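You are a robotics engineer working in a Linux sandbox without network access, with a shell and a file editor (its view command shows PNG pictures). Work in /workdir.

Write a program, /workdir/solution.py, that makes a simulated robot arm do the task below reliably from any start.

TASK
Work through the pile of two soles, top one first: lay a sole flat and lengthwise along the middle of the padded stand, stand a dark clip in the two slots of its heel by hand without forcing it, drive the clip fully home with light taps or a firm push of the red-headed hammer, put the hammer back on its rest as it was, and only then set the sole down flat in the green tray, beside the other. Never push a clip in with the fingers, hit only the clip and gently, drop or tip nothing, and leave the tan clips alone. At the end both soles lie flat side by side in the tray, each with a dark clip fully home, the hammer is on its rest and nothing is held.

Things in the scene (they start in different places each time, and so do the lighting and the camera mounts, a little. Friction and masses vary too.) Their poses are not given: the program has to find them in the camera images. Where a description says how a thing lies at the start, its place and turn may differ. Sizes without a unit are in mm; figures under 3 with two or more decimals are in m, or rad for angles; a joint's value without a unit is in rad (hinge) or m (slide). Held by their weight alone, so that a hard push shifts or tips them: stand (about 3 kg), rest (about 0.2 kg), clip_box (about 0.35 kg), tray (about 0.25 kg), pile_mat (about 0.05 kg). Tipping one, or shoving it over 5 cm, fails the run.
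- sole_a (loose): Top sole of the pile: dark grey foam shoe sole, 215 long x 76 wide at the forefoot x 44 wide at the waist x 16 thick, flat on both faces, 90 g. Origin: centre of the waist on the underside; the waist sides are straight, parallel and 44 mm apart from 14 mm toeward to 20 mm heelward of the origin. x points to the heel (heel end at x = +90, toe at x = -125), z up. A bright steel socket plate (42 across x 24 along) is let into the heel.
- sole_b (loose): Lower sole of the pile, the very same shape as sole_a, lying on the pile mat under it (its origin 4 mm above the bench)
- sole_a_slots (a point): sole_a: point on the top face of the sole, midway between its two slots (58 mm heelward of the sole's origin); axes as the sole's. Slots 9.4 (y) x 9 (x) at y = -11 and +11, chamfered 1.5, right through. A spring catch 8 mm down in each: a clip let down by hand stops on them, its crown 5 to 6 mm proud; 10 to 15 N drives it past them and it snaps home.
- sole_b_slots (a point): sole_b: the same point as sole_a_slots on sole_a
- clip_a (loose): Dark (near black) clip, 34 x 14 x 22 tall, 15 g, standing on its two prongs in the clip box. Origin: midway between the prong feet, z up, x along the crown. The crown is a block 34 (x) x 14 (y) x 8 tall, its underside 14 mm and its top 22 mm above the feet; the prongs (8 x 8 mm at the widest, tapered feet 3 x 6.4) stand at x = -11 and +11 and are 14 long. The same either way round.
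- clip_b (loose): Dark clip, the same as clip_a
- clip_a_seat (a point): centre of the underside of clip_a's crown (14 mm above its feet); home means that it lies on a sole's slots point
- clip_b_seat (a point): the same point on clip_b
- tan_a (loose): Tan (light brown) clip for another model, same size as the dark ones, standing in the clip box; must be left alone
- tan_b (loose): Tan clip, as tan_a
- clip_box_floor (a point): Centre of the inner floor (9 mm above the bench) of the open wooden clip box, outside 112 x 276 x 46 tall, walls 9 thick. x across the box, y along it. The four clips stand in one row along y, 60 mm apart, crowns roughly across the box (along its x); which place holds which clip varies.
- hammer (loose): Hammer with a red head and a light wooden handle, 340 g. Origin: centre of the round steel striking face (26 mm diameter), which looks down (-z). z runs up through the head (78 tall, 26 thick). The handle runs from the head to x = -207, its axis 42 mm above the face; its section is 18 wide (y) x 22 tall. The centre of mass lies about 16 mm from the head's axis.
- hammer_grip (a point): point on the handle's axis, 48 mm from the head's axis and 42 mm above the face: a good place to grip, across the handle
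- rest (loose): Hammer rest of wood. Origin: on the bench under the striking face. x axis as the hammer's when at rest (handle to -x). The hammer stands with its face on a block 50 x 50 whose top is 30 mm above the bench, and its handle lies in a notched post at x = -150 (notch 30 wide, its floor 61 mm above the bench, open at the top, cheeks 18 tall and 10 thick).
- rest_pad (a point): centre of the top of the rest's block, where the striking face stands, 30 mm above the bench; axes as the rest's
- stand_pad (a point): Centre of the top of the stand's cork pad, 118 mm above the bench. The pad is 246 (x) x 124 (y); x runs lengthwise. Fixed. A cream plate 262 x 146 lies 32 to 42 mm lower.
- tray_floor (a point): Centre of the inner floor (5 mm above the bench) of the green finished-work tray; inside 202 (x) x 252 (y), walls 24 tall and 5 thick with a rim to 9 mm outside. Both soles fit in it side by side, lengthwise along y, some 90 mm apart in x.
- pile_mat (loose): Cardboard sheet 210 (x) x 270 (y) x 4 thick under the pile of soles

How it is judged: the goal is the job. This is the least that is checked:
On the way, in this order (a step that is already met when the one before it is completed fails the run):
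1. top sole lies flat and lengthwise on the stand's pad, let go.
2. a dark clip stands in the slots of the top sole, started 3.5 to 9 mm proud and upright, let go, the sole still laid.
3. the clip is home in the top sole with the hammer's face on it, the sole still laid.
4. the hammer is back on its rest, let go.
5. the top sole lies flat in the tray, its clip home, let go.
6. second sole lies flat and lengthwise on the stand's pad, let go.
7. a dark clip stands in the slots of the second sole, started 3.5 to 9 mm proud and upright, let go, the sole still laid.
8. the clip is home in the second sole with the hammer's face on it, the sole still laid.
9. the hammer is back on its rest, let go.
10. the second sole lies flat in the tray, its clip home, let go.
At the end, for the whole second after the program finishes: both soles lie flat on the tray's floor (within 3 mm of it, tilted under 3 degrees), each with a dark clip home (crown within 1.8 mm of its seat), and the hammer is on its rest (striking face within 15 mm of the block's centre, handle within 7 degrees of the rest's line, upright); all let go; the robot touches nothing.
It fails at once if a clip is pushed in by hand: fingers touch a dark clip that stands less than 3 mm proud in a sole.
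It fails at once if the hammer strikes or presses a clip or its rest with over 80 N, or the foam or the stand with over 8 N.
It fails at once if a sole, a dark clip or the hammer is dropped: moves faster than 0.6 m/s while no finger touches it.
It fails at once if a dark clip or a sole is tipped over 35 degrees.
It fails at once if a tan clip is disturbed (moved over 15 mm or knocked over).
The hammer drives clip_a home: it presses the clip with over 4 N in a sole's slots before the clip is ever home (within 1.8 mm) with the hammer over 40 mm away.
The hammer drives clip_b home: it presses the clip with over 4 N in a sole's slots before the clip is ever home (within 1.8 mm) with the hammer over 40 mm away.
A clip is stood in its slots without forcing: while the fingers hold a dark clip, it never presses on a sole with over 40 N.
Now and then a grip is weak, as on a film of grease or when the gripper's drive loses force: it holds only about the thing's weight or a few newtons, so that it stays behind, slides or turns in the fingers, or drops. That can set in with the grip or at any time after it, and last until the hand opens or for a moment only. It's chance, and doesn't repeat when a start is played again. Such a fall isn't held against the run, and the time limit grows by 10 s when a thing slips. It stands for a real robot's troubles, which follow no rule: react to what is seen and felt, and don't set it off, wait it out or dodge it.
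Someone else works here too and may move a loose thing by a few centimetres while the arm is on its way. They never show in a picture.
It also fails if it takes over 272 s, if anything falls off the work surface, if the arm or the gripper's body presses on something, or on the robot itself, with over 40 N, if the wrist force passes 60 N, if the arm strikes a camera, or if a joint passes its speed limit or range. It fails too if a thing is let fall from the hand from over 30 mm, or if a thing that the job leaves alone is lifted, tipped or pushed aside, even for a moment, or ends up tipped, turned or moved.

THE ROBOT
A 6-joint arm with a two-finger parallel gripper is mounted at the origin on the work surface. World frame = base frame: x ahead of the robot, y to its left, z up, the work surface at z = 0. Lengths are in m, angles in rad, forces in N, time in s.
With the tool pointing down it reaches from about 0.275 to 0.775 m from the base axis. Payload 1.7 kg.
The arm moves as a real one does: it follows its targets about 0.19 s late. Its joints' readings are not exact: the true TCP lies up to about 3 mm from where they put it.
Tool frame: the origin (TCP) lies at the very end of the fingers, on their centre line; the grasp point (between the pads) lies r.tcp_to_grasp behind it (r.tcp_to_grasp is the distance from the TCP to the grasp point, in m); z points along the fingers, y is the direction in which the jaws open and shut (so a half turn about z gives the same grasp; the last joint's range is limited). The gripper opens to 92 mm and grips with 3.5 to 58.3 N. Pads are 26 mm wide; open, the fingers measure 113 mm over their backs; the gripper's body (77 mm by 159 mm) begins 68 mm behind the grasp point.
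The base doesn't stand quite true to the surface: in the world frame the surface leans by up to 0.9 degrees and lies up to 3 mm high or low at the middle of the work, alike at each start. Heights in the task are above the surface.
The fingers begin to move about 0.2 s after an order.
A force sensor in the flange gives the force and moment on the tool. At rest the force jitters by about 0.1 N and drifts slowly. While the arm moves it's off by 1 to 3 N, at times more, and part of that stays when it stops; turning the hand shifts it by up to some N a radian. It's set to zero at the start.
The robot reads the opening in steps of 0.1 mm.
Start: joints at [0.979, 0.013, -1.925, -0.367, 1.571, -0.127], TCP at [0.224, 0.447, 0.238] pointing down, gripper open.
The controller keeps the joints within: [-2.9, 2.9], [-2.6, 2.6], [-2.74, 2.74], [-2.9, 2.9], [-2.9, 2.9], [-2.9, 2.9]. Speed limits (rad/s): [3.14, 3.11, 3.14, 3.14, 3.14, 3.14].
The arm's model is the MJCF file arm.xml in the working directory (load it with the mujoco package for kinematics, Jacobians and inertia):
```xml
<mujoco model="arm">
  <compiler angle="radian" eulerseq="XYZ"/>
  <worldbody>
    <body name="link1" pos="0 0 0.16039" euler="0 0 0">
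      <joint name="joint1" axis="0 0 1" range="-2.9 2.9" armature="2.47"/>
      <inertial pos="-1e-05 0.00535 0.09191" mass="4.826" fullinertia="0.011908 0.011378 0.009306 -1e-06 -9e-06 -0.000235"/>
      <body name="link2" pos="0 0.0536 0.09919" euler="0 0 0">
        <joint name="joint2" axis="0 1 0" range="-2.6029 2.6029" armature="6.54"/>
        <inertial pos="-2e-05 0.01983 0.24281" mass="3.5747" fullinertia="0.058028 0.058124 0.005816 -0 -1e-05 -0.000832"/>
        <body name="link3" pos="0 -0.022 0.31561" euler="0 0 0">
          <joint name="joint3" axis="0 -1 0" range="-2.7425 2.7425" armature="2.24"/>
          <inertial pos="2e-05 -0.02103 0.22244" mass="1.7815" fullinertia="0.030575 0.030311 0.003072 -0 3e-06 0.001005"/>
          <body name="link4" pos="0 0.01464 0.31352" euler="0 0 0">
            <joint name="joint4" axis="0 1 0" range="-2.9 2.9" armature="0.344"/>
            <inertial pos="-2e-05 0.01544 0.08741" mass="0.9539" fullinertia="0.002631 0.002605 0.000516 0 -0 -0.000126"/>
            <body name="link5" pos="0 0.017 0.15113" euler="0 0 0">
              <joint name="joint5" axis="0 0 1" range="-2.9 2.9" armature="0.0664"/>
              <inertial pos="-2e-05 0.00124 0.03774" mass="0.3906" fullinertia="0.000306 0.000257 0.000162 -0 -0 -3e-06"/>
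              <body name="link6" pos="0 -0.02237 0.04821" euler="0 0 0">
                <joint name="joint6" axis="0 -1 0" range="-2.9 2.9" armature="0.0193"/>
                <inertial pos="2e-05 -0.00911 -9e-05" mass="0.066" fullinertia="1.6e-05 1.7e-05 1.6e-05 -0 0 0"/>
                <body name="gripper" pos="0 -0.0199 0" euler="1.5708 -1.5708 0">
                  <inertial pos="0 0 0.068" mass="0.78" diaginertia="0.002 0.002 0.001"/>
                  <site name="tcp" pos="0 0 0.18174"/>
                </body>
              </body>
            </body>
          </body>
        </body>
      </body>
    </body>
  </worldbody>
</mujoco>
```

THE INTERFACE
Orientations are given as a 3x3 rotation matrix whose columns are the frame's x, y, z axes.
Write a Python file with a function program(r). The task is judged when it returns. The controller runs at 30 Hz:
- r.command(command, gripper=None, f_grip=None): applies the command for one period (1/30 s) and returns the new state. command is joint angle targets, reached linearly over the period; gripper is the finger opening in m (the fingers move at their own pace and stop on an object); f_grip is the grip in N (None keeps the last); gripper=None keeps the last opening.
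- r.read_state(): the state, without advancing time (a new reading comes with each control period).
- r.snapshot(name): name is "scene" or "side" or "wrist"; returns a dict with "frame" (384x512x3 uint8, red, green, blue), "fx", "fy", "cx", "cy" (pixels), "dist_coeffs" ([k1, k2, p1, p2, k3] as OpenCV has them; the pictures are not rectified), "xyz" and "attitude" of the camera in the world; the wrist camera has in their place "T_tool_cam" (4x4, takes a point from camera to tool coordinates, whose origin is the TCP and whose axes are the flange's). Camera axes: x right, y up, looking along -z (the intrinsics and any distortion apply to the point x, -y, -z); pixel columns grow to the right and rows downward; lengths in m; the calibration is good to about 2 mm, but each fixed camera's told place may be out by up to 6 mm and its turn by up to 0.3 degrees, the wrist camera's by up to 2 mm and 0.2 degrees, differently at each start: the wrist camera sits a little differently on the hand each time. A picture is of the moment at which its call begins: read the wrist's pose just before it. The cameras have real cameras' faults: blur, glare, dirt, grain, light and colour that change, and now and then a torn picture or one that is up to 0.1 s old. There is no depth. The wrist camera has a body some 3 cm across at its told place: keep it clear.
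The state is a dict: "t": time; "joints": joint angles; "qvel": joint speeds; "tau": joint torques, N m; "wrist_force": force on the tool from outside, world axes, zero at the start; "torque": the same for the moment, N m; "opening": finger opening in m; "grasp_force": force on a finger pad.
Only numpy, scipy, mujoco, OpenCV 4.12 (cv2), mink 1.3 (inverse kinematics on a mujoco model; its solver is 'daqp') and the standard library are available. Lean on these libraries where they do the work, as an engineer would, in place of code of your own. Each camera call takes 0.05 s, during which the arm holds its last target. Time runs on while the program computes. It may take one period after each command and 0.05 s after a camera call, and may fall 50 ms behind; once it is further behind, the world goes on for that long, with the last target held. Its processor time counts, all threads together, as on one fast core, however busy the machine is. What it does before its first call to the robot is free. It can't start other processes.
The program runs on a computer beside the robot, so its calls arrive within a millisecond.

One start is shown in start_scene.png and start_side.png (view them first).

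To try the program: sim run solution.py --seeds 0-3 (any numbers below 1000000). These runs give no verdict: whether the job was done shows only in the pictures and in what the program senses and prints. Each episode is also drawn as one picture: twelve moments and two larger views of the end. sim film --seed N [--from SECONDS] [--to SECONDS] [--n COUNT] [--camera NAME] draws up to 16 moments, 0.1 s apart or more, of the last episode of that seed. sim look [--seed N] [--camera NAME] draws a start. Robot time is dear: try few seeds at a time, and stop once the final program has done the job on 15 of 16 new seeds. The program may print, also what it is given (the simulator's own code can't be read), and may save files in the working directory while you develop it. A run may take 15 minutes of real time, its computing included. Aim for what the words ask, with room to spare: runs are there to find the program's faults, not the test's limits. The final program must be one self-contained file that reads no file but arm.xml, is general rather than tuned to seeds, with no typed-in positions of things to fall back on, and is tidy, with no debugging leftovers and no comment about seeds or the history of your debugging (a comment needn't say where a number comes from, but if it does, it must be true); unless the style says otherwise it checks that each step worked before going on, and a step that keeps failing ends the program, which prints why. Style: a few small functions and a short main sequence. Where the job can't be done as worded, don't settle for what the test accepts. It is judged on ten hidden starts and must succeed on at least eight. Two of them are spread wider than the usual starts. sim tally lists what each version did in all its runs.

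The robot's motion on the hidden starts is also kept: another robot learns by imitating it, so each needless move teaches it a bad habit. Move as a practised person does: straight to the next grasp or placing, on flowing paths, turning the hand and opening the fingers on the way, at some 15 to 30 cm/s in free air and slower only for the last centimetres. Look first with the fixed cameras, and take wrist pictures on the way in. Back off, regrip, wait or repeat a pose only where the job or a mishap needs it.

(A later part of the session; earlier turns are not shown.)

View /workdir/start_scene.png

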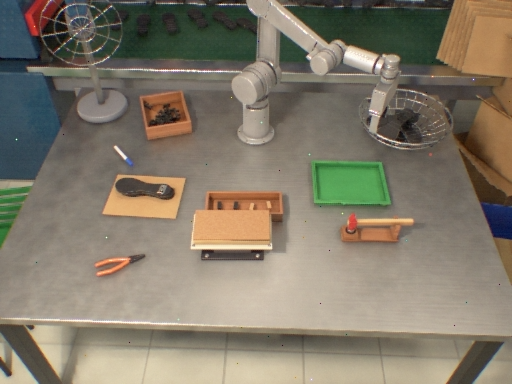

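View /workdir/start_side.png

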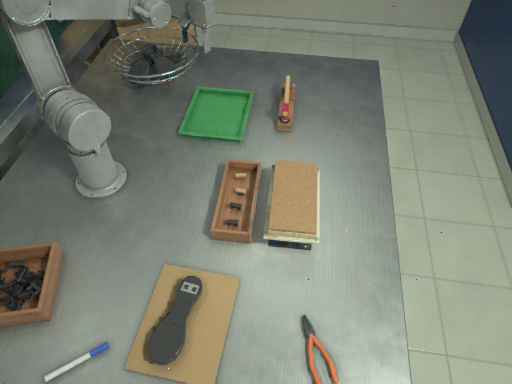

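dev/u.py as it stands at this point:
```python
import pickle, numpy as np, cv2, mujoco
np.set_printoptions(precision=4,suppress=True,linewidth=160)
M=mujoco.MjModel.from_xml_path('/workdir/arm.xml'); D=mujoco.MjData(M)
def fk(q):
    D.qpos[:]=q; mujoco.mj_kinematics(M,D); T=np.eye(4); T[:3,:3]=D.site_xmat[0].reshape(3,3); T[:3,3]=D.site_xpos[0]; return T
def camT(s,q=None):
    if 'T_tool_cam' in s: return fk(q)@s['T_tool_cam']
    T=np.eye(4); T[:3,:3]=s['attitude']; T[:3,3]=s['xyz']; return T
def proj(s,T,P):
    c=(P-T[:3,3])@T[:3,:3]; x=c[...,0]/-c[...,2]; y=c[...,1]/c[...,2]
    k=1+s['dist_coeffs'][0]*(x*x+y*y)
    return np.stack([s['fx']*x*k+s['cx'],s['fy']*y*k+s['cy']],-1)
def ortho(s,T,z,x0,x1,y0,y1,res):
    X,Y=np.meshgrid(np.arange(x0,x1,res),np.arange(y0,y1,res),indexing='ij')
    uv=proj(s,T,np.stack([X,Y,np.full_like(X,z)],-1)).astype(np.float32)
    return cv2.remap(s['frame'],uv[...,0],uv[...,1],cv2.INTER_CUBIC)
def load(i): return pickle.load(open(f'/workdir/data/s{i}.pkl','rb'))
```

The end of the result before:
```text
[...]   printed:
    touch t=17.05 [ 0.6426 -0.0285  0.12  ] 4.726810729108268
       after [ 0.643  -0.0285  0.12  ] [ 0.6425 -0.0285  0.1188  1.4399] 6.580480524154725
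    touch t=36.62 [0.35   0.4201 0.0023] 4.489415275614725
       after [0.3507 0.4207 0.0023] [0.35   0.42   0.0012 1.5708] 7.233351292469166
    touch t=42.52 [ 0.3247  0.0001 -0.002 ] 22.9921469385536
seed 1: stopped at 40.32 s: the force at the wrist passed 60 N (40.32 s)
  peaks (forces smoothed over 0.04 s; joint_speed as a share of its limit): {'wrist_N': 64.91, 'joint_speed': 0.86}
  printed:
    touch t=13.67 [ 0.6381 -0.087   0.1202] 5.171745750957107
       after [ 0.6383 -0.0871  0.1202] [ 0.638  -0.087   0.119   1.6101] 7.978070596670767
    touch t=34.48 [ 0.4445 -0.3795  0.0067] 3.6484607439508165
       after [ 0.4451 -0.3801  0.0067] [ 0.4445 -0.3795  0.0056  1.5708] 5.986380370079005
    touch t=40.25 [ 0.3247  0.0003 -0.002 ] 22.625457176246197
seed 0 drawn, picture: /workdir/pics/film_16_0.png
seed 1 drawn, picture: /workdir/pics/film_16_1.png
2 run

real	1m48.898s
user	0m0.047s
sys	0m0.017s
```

```bash
cd /workdir/dev && cat > plot.py <<'E'
import numpy as np, cv2
COL=[(200,0,0),(0,150,0),(0,0,220),(0,0,0),(180,0,180),(0,150,180)]
def plots(panels,fn,W=1600,H=220):
    out=[]
    for title,t,ys in panels:
        im=np.full((H,W,3),255,np.uint8); ys=np.asarray(ys,float).reshape(len(t),-1); t=np.asarray(t); lo,hi=np.nanmin(ys),np.nanmax(ys); hi+=1e-9
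        step=max(1,round((t[-1]-t[0])/25))
        for s in np.arange(np.ceil(t[0]),t[-1],step):
            x=int((s-t[0])/(t[-1]-t[0])*(W-1)); cv2.line(im,(x,0),(x,H),(225,225,225)); cv2.putText(im,'%g'%s,(x,H-3),0,.35,(90,90,90))
        y0=int((hi)/(hi-lo)*(H-20)+10); cv2.line(im,(0,y0),(W,y0),(200,200,200))
        for k in range(ys.shape[1]):
            cv2.polylines(im,[np.c_[(t-t[0])/(t[-1]-t[0])*(W-1),(hi-ys[:,k])/(hi-lo)*(H-20)+10].astype(np.int32)],False,COL[k%6],1,cv2.LINE_AA)
        cv2.putText(im,f'{title} [{lo:.4g},{hi:.4g}]',(5,14),0,.5,(0,0,0)); im[-1]=0; out.append(im)
    cv2.imwrite(fn,np.vstack(out))
E
python3 - <<'E'
from u import *; from plot import *
log,shots=pickle.load(open('../data/ex0.pkl','rb'))
t=np.array([l[0] for l in log]); P=np.array([l[1] for l in log]); X=np.array([l[2] for l in log]); Q=np.array([l[3] for l in log]); J=np.array([l[4]['joints'] for l in log]); F=np.array([l[4]['wrist_force'] for l in log]); QV=np.array([l[4]['qvel'] for l in log])
print(Q[-1],J[-1],fk(Q[-1]))
v=np.linalg.norm(np.gradient(X,t,axis=0),axis=1); vc=np.linalg.norm(np.gradient(P[:,:3],t,axis=0),axis=1)
plots([('speed',t,np.c_[v,vc]),('err mm',t,np.clip((X-P[:,:3])*1e3,-3,3)),('F',t,np.clip(F,-10,10)),('qv',t,QV),('op',t,[l[4]['opening'] for l in log]),('speed',t[:180],np.c_[v,vc][:180]),('dt',t[1:],np.diff(t))],'o.png')
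for k in np.where((t>16.7)&(t<17.4))[0]: print('%.2f %.2f %.2f'%(t[k],P[k,2]*1e3,X[k,2]*1e3),F[k])
for k in np.where((t>42.0))[0]: print('%.2f %.2f %.2f'%(t[k],P[k,2]*1e3,X[k,2]*1e3),F[k],X[k])
for s in (0,1):
    log,shots=pickle.load(open(f'../data/ex{s}.pkl','rb'))
    ims=[x[4]['frame'].copy() for x in shots if not x[0].endswith('mv')]
    print(len(ims)); ims+=[ims[0]*0]*(16-len(ims))
    cv2.imwrite(f'w{s}.png',np.vstack([np.hstack(ims[i*4:i*4+4]) for i in range(4)])[...,::-1])
E
```

View /workdir/dev/o.png

View /workdir/dev/w0.png

```text
[-0.1961  0.5295 -2.7425 -1.6975  1.5698 -1.7669] [-0.1947  0.5205 -2.7409 -1.6898  1.5695 -1.7662] [[-0.      1.     -0.0038  0.3234]
 [ 1.     -0.     -0.0003 -0.    ]
 [-0.0003 -0.0038 -1.     -0.0036]
 [ 0.      0.      0.      1.    ]]
16.72 120.80 121.85 [-3.079   0.9809  0.0809]
16.75 120.60 121.66 [-3.2158  0.8376 -0.0079]
16.78 120.40 121.46 [-2.9913  0.3118 -0.1995]
16.82 120.20 121.26 [-2.6201  0.4936 -0.3185]
16.85 120.00 121.06 [-2.8771  0.6464  0.1767]
16.88 119.80 120.85 [-2.3158  0.1223  0.2258]
16.92 119.60 120.65 [-2.5598  0.1024  0.0804]
16.95 119.40 120.45 [-2.601  -0.2103 -0.0672]
16.98 119.20 120.26 [-2.315   0.112   0.3694]
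17.02 119.00 120.07 [-2.9218  0.1051  1.1956]
17.05 118.80 120.01 [-6.9607  0.3718  4.8993]
17.08 118.80 120.01 [-7.6113  0.7279  5.6597]
17.12 118.80 120.00 [-8.1843  0.8175  6.0345]
17.15 118.80 119.98 [-9.0234  0.5915  7.0485]
17.18 118.80 119.98 [-8.3524  0.829   6.3586]
17.22 118.80 119.97 [-8.3918  0.9094  6.7363]
17.25 118.80 119.97 [-8.9856  1.0722  6.9404]
17.28 118.80 119.97 [-8.3298  1.1121  7.0095]
17.32 118.80 119.98 [-8.2484  0.6655  6.8775]
17.35 118.80 119.97 [-8.3256  0.7864  6.7529]
17.38 118.95 119.98 [-8.1788  0.6908  7.0193]
42.02 6.80 1.36 [-3.2908  0.1933 -0.4564] [ 0.3255 -0.      0.0014]
42.05 6.60 1.12 [-3.5653 -0.0055 -0.2589] [0.3255 0.     0.0011]
42.08 6.40 0.88 [-3.2164 -0.1381 -0.218 ] [0.3254 0.     0.0009]
42.12 6.20 0.65 [-3.4421 -0.0676 -0.2216] [0.3254 0.     0.0006]
42.15 6.00 0.41 [-3.5302  0.0496 -0.0075] [0.3253 0.     0.0004]
42.18 5.80 0.18 [-3.3967 -0.2106 -0.0703] [0.3252 0.0001 0.0002]
42.22 5.60 -0.06 [-3.283   0.2432 -0.04  ] [ 0.3252  0.0001 -0.0001]
42.25 5.40 -0.29 [-3.1984 -0.2557 -0.1236] [ 0.3251  0.0001 -0.0003]
42.28 5.20 -0.52 [-3.5277 -0.2398 -0.0208] [ 0.325   0.0001 -0.0005]
42.32 5.00 -0.76 [-3.5401 -0.546  -0.126 ] [ 0.325   0.0001 -0.0008]
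42.35 4.80 -0.99 [-3.6871 -0.5025  0.1084] [ 0.3249  0.0001 -0.001 ]
42.38 4.60 -1.22 [-4.056  -0.2859  0.0565] [ 0.3248  0.0001 -0.0012]
42.42 4.40 -1.45 [-3.8562 -0.2485 -0.1188] [ 0.3248  0.0001 -0.0015]
42.45 4.20 -1.69 [-3.5996 -0.3365  0.1664] [ 0.3247  0.0002 -0.0017]
42.48 4.00 -1.90 [-2.8852 -0.5329  1.8718] [ 0.3247  0.0002 -0.0019]
42.52 3.80 -1.99 [-22.5472   3.3441  23.055 ] [ 0.3247  0.0001 -0.002 ]
42.55 3.80 -2.05 [-42.0876   6.7941  45.5844] [ 0.3248  0.0001 -0.0021]
15
15
```

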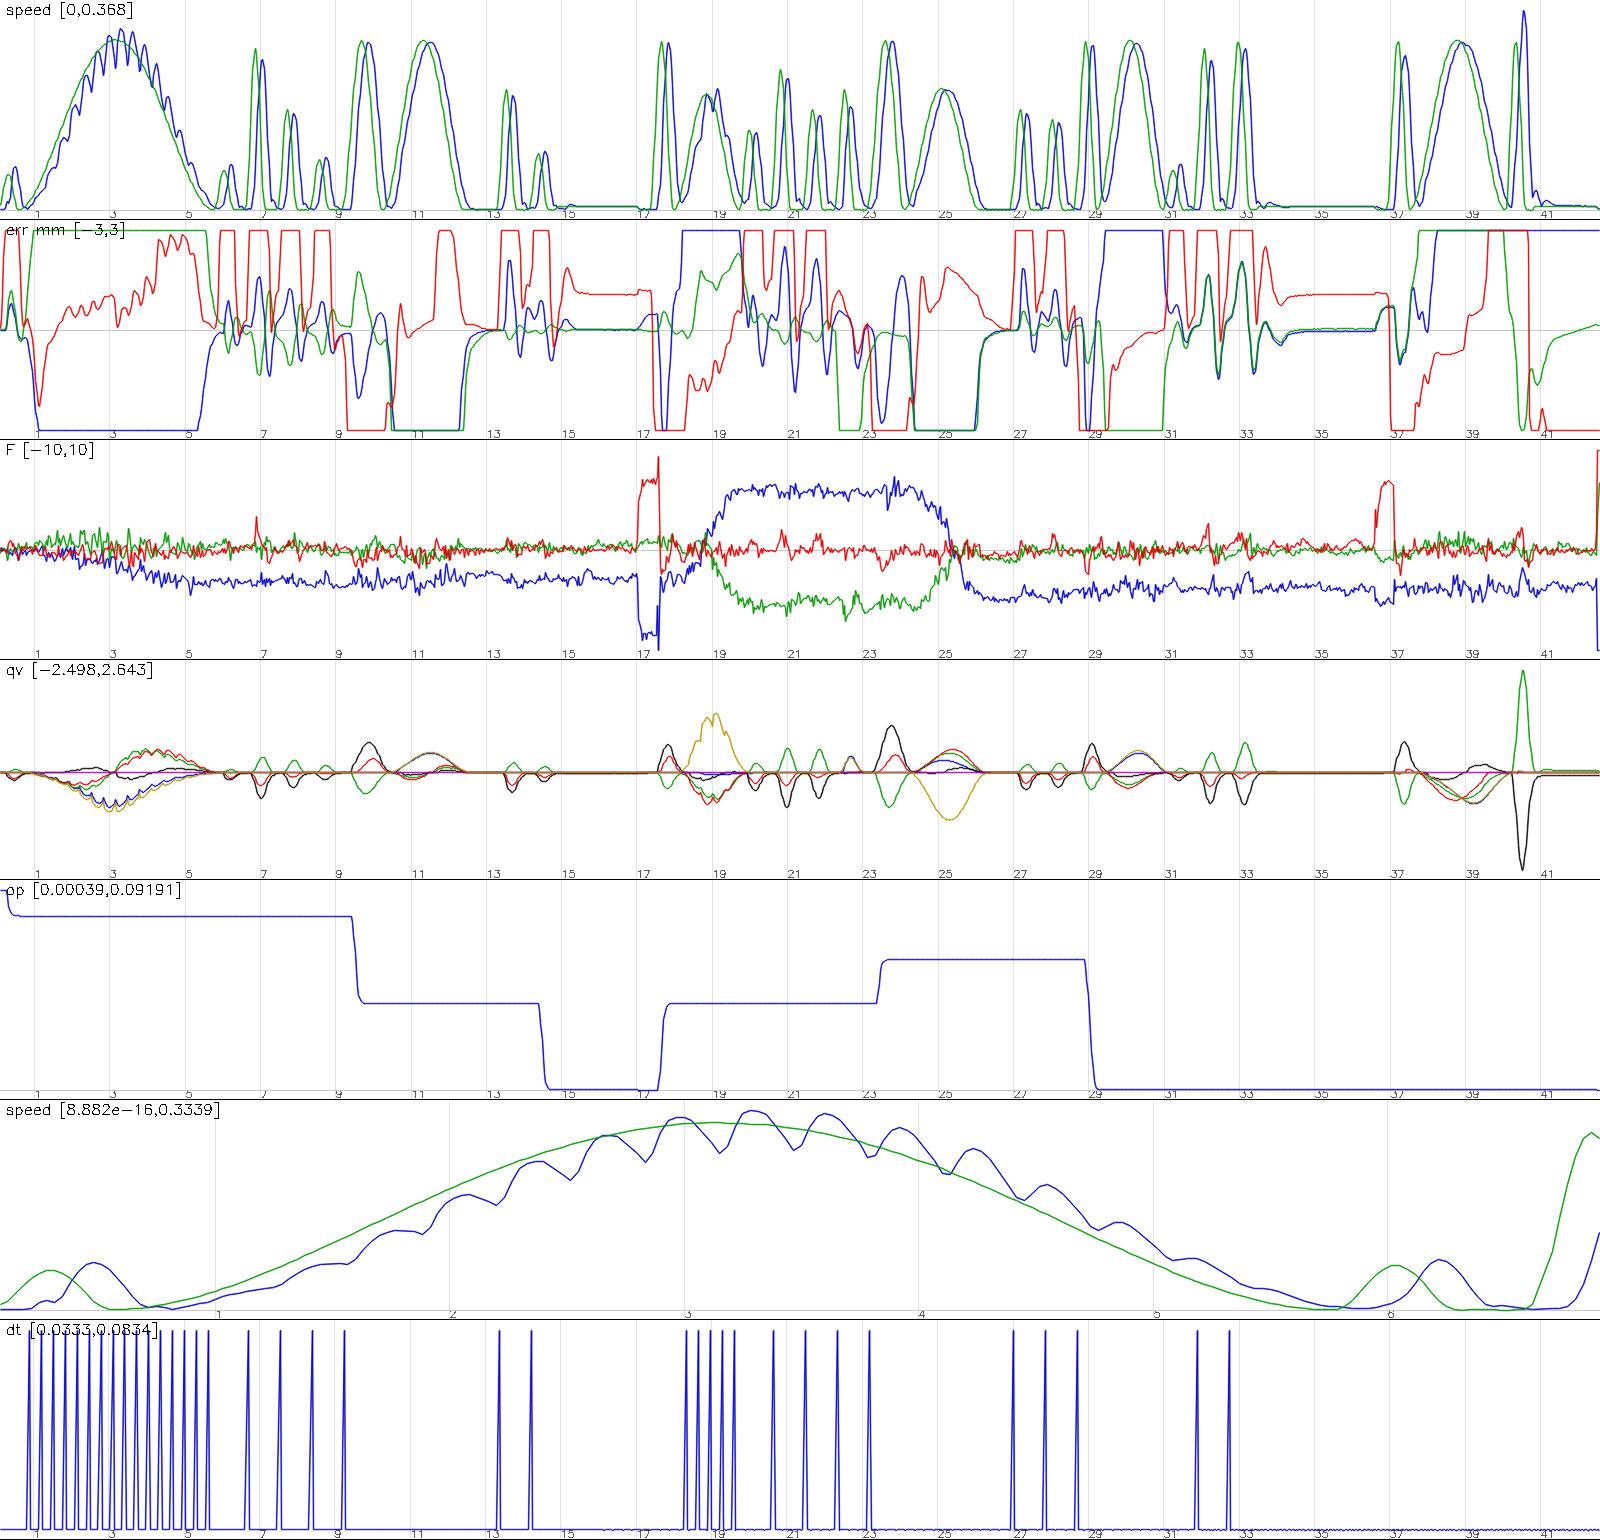

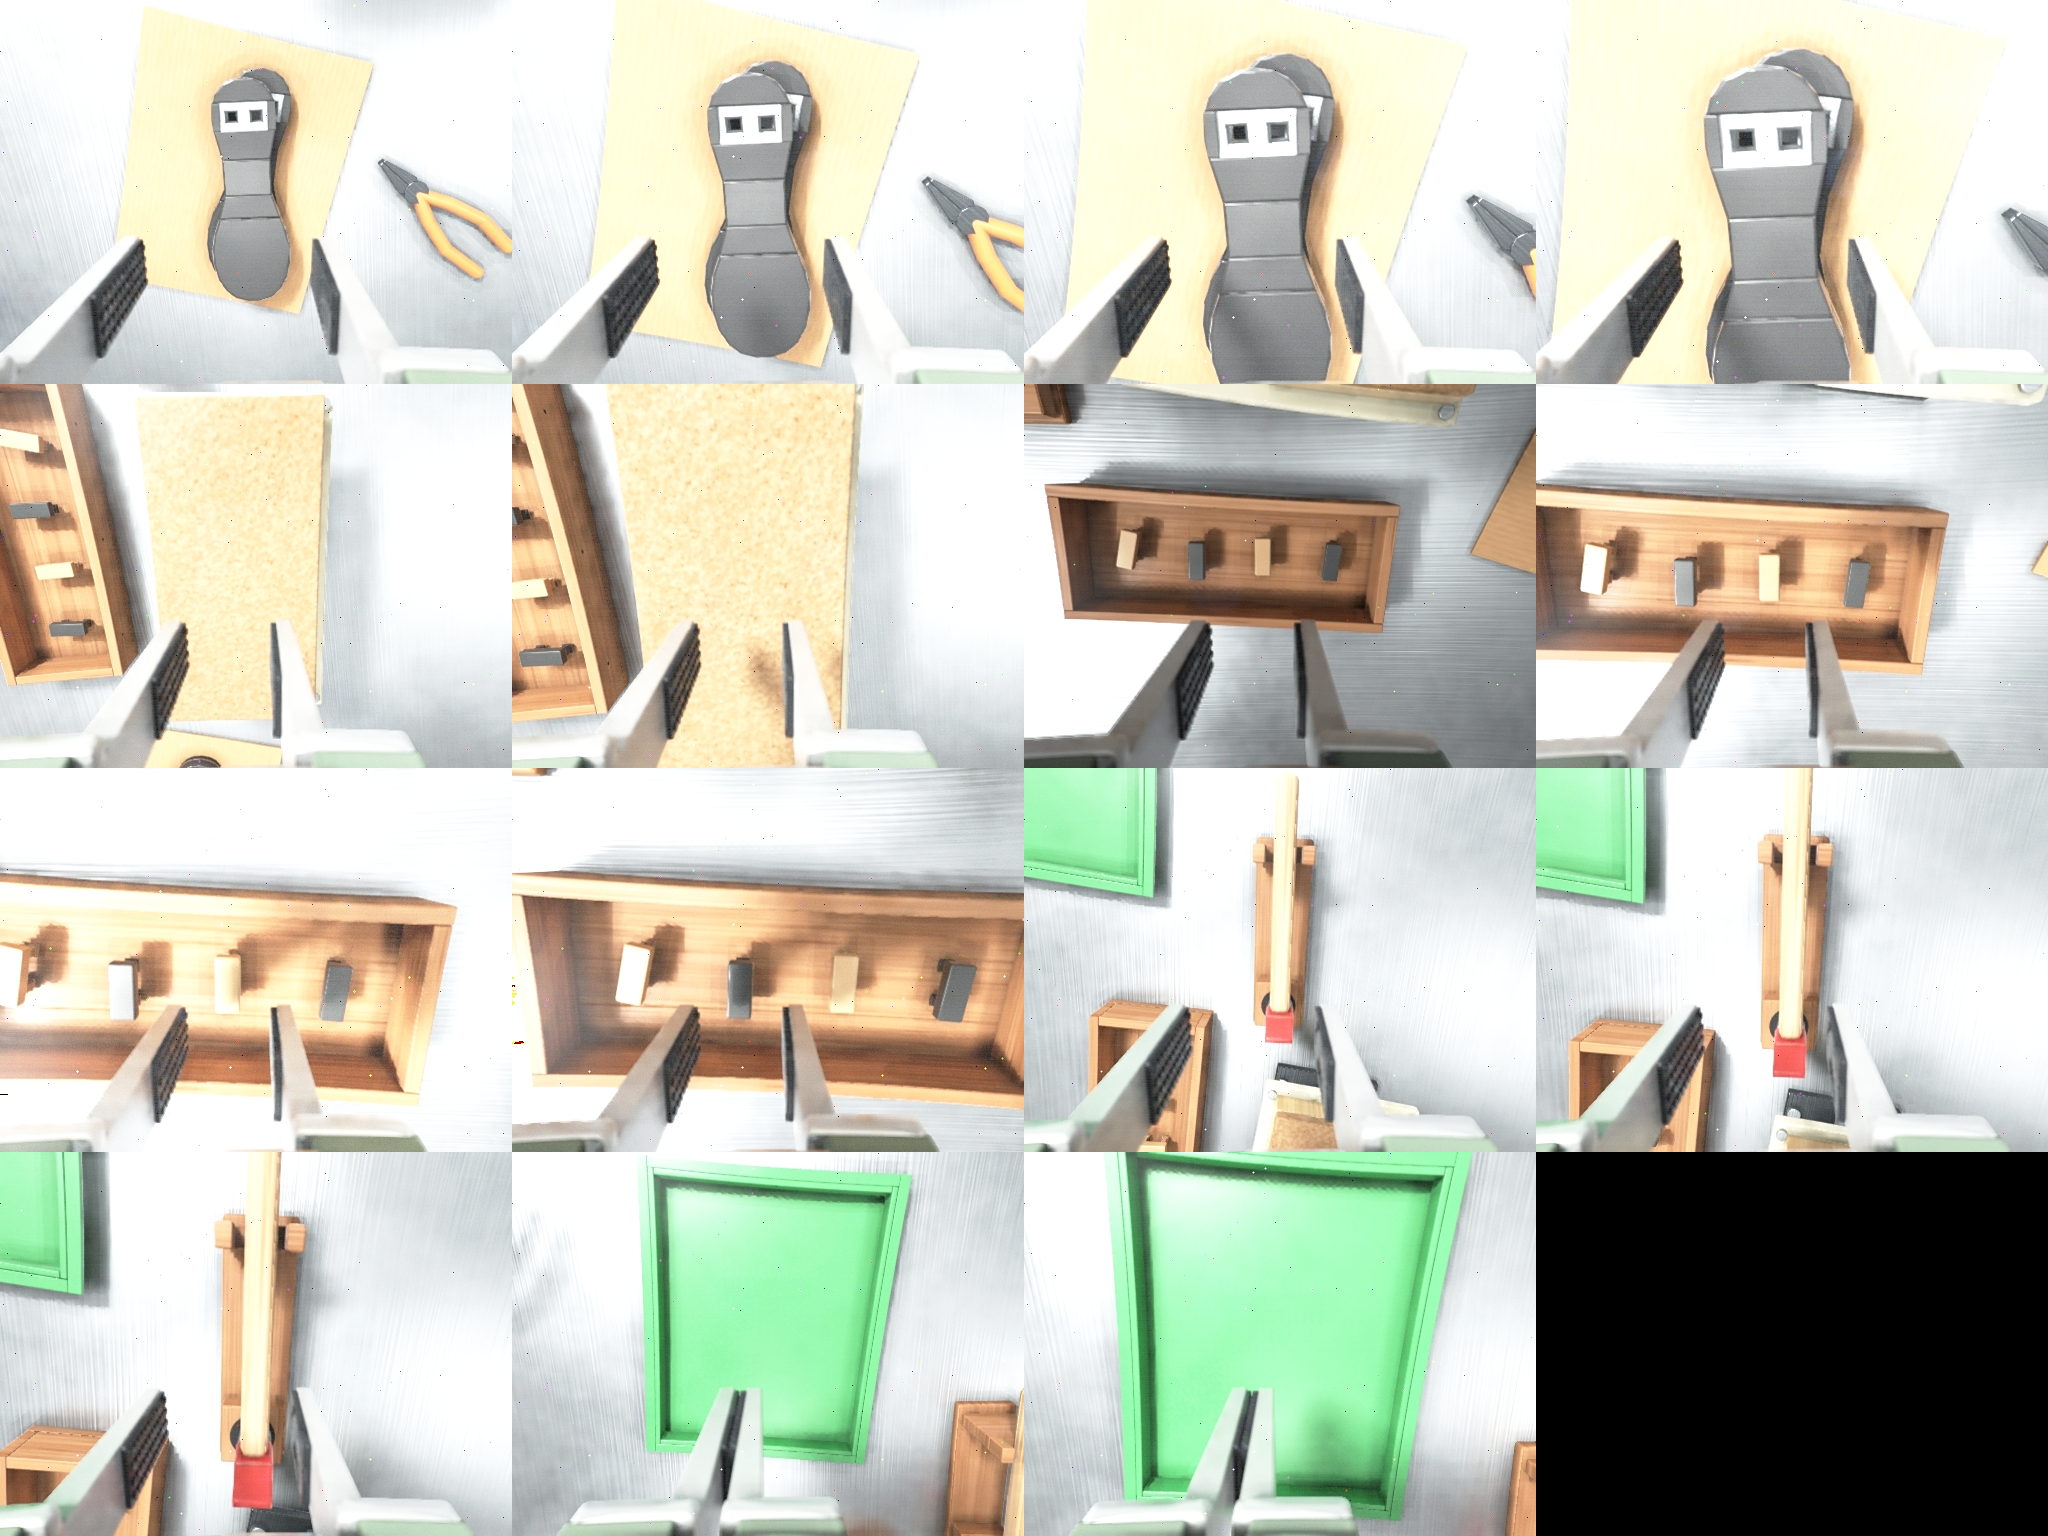

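View /workdir/dev/w1.png

```bash
cd /workdir/dev && python3 - <<'E'
from u import *
ims=[]
for s in (2,3,7,12):
    d=load(s); f=d['scene']['frame']; C=pickle.load(open('coarse.pkl','rb')); p=C[s,'ham']
    row=[]
    for c in ('scene','side'):
        u,v=proj(d[c],camT(d[c]),np.array([p[0],p[1]+.07,.05])).astype(int)
        row.append(cv2.resize(d[c]['frame'][v-40:v+40,u-50:u+50],None,fx=4,fy=4,interpolation=cv2.INTER_CUBIC))
    ims.append(np.vstack(row))
a=np.hstack(ims)
log,shots=pickle.load(open('../data/ex1.pkl','rb'))
b=np.hstack([cv2.resize(x[4]['frame'][184:384,160:310],(533,710),interpolation=cv2.INTER_CUBIC) for x in shots if x[0]=='ham'])
cv2.imwrite('o.png',np.vstack([a[:,:1599],b])[...,::-1])
E
```

View /workdir/dev/o.png

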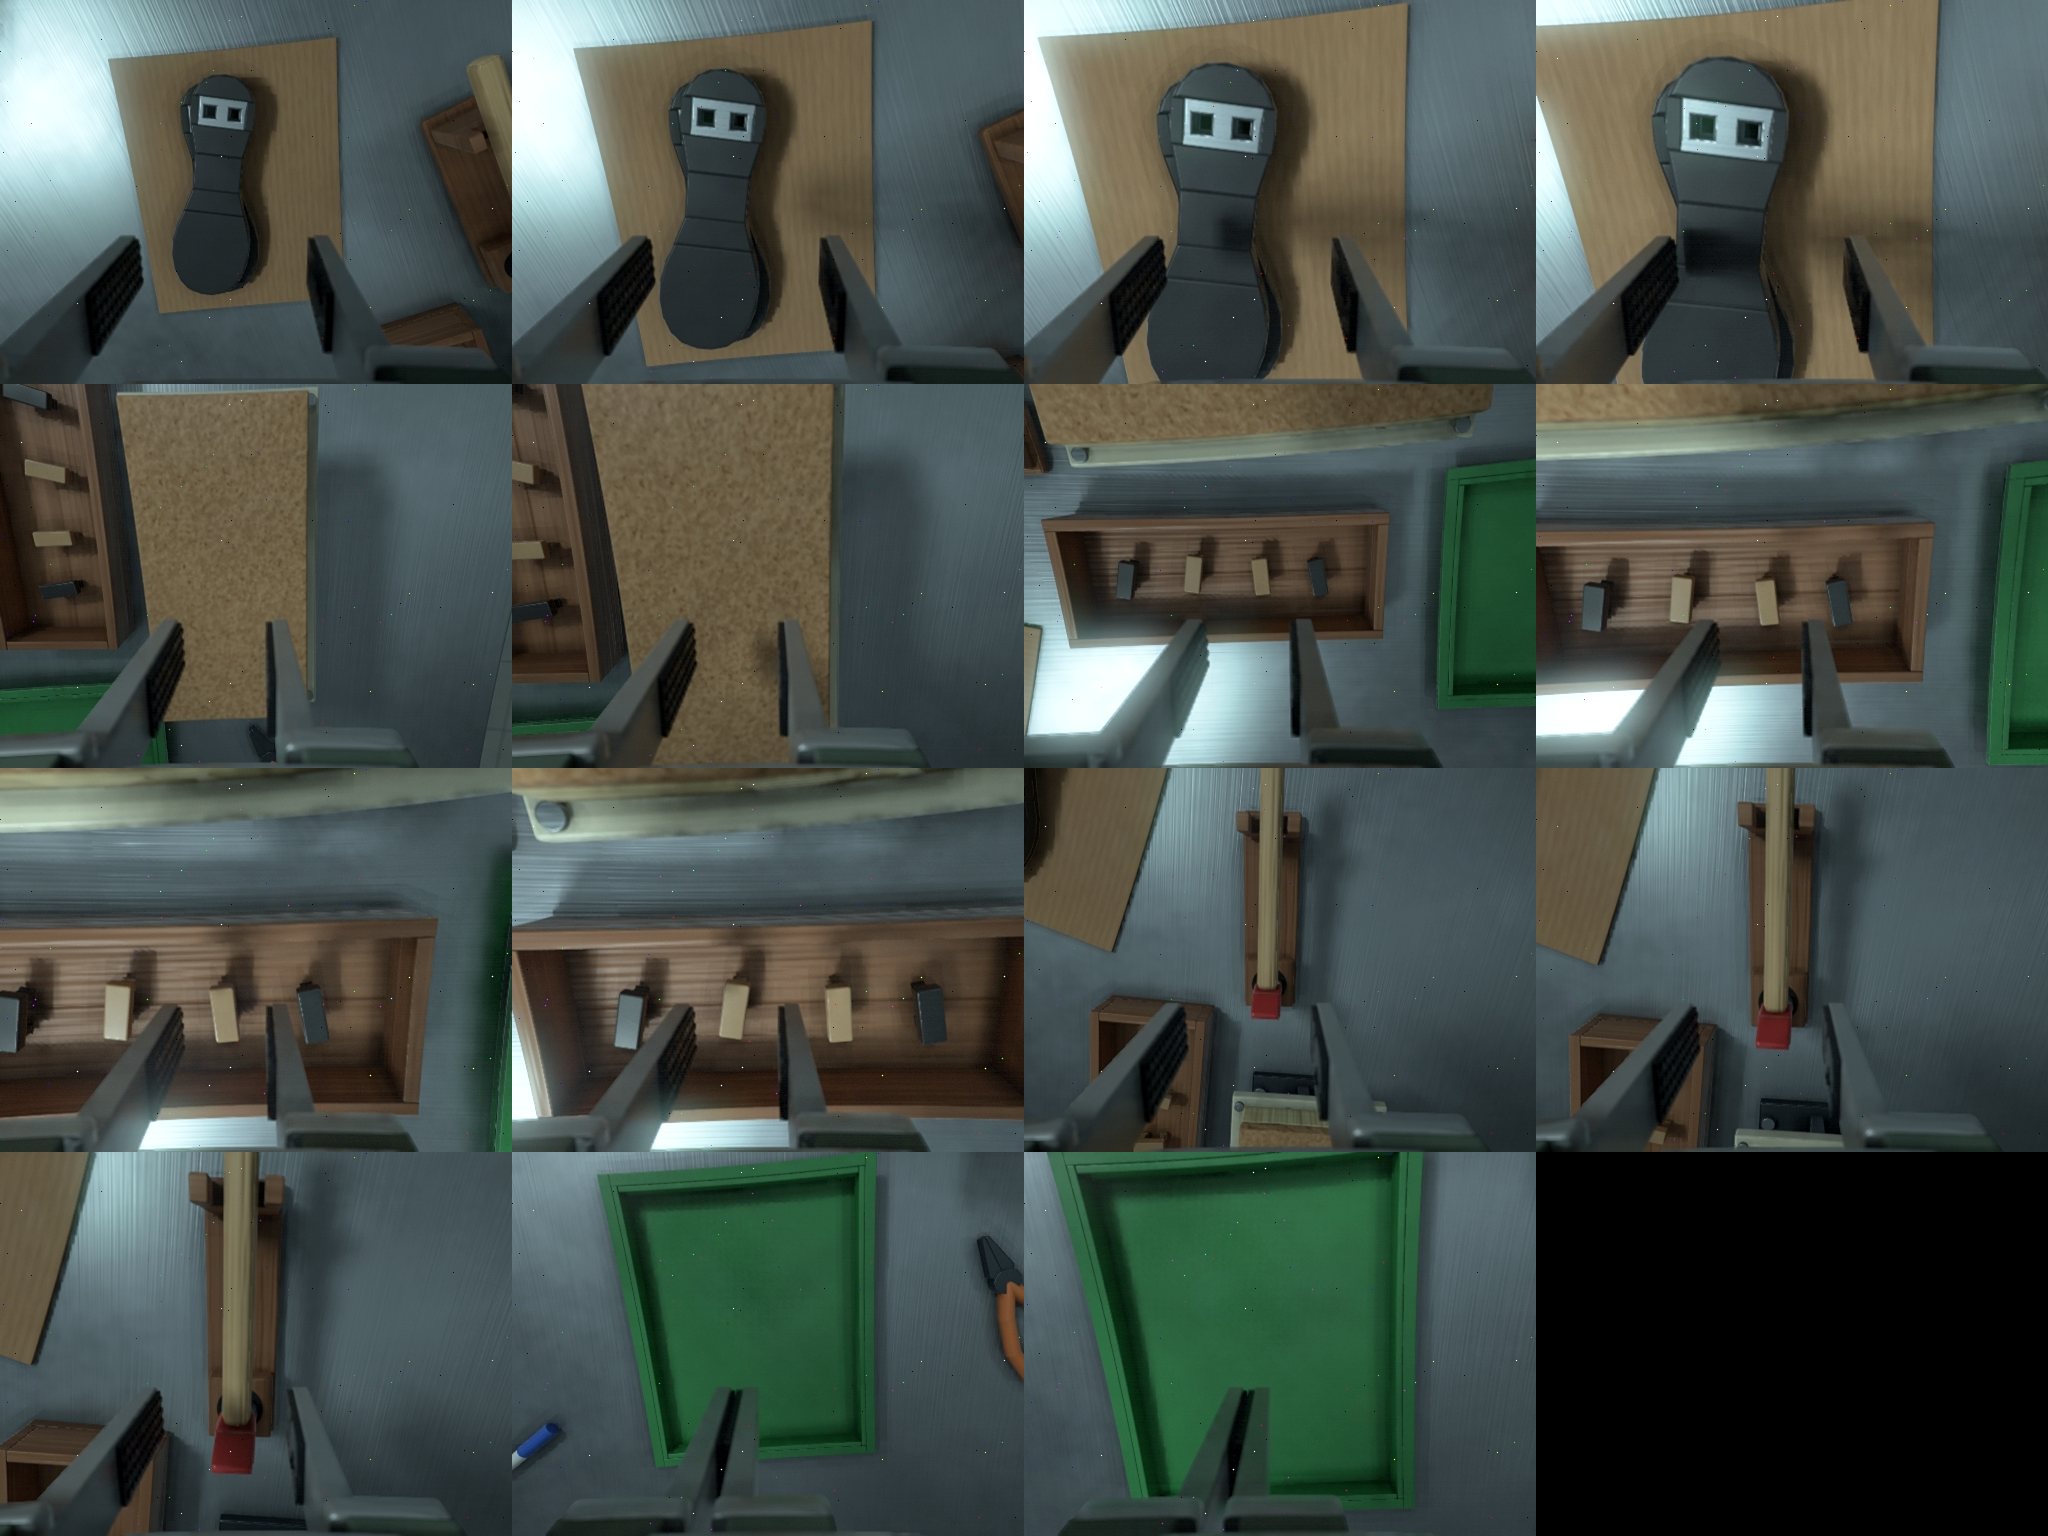

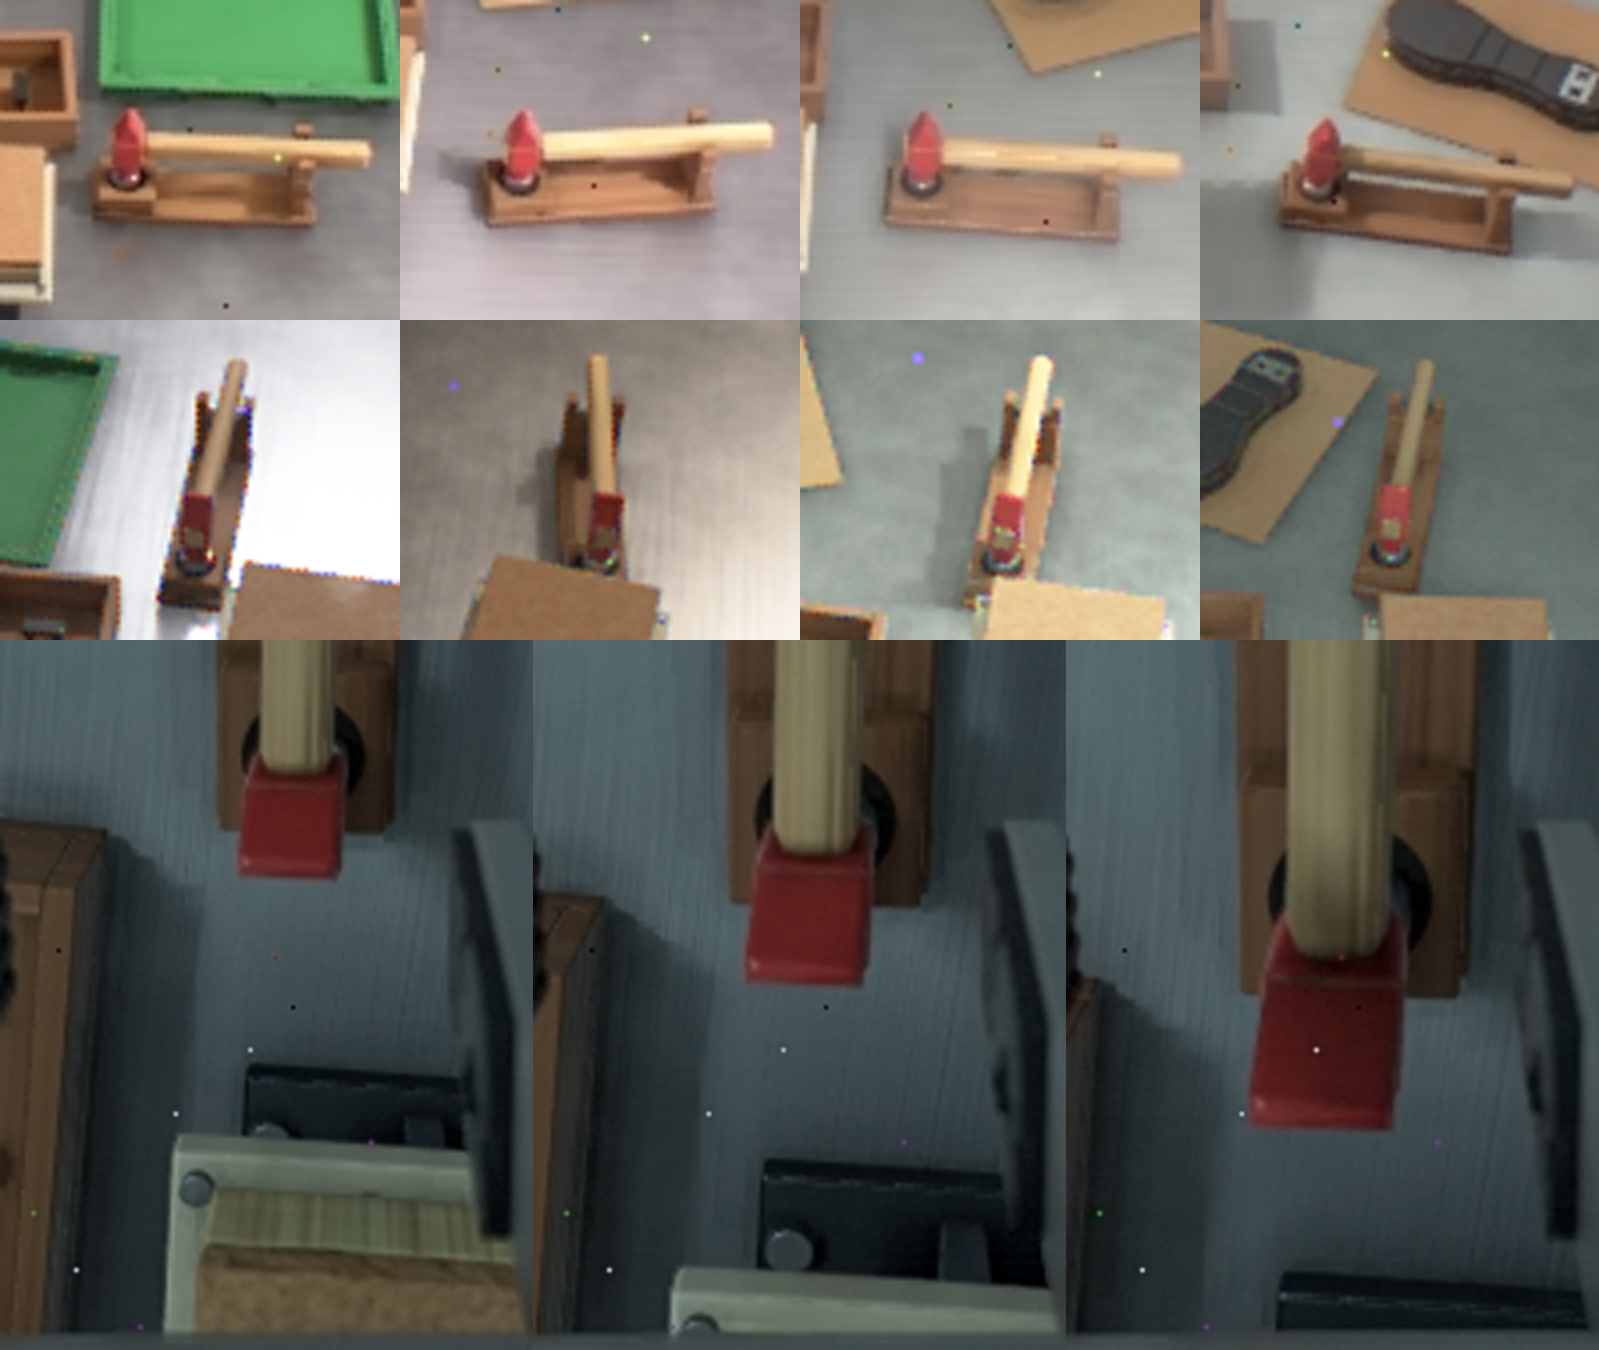

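```bash
cd /workdir/dev && python3 - <<'E'
from u import *; from plot import *
from scipy.optimize import least_squares
from scipy import signal
log,shots=pickle.load(open('../data/ex0.pkl','rb'))
t=np.array([l[0] for l in log]); Q=np.array([l[3] for l in log]); J=np.array([l[4]['joints'] for l in log]);P=np.array([l[1] for l in log]); X=np.array([l[2] for l in log])
tk=np.c_[t-1/30,t].ravel()+np.tile([1e-6,0],len(t)); 
tt=np.arange(0.1,40,.002)
for j in (0,1,2,3,5):
    qk=np.c_[np.r_[Q[0,j],Q[:-1,j]],Q[:,j]].ravel()
    m=(t>.2)&(t<39.9)
    def f(p):
        u=np.interp(tt-p[0],tk,qk)-Q[0,j]
        b,a=signal.bilinear([1],[p[2],p[1],1],500); y=signal.lfilter(b,a,u)+Q[0,j]
        return np.interp(t[m],tt,y)-J[m,j]
    s=least_squares(f,[.05,.13,.004]); print(j,s.x,'rms',np.std(s.fun))
k=(t>6.6)&(t<9.5)
plots([('z',t[k],np.c_[P[k,2],X[k,2]]),('vz',t[k],np.gradient(np.c_[P[k,2],X[k,2]],t[k],axis=0))],'o.png',H=300)
import time
a=np.random.rand(200,300).astype('f'); b=np.random.rand(60,60).astype('f'); cv2.setNumThreads(1)
for nm,fn in (('mt',lambda:cv2.matchTemplate(a,b,cv2.TM_CCORR)),('f2d',lambda:cv2.filter2D(a,-1,b)),('dft',lambda:cv2.dft(a))):
    t0=time.process_time(); [fn() for _ in range(50)]; print(nm,(time.process_time()-t0)/50*1e3)
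E
```

View /workdir/dev/o.png

```bash
cd /workdir/dev && python3 - <<'E'
from u import *
def oo(sh,z,c,yaw,x0,x1,y0,y1,res=.00025):
    s=sh[4]; T=camT(s,sh[2]); X,Y=np.meshgrid(np.arange(x0,x1,res),np.arange(y0,y1,res))
    P=np.stack([c[0]+np.cos(yaw)*X-np.sin(yaw)*Y,c[1]+np.sin(yaw)*X+np.cos(yaw)*Y,np.full_like(X,z)],-1)
    uv=proj(s,T,P).astype('f'); im=cv2.remap(s['frame'],uv[...,0],uv[...,1],cv2.INTER_CUBIC); im=(255*(im/255.)**.6).astype(np.uint8)
    for x in np.arange(np.ceil(x0/.02)*.02,x1,.02):
        u=int(round((x-x0)/res)); im[::6,u]=(255,255,0); cv2.putText(im,'%d'%round(x*1e3),(u+2,12),0,.4,(255,255,0))
    for y in np.arange(np.ceil(y0/.02)*.02,y1,.02):
        u=int(round((y-y0)/res)); im[min(u,len(im)-1),::6]=(255,255,0); cv2.putText(im,'%d'%round(y*1e3),(2,u-2),0,.4,(255,255,0))
    return im
C=pickle.load(open('coarse.pkl','rb'))
log,shots=pickle.load(open('../data/ex1.pkl','rb'))
so=[s for s in shots if s[0]=='sole']; ha=[s for s in shots if s[0]=='ham']
p=C[1,'sole']; h=C[1,'ham']; dz=-.0025
a=oo(so[1],.036+dz,p[:2]+[-.0105,.001],p[3]-np.radians(5),-.14,.11,-.05,.05)
rows=[a]+[oo(ha[1],z,h[:2],h[3],-.21,.04,-.04,.04) for z in(.072,.030,.010)]
cv2.imwrite('o2.png',np.vstack([r[:,:1000] for r in rows])[...,::-1])
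E
```

View /workdir/dev/o2.png

```text
0 [0.0616 0.1175 0.0041] rms 0.001206485001746815
1 [0.0982 0.0881 0.0016] rms 0.002310516797502476
2 [0.0876 0.0947 0.002 ] rms 0.0016803335763290654
3 [0.0827 0.0996 0.0001] rms 0.0014623820716992053
5 [0.0443 0.1344 0.0042] rms 0.0003301272117569721
mt 1.4745454000000002
f2d 16.371261600000004
dft 0.21280803999999875
```

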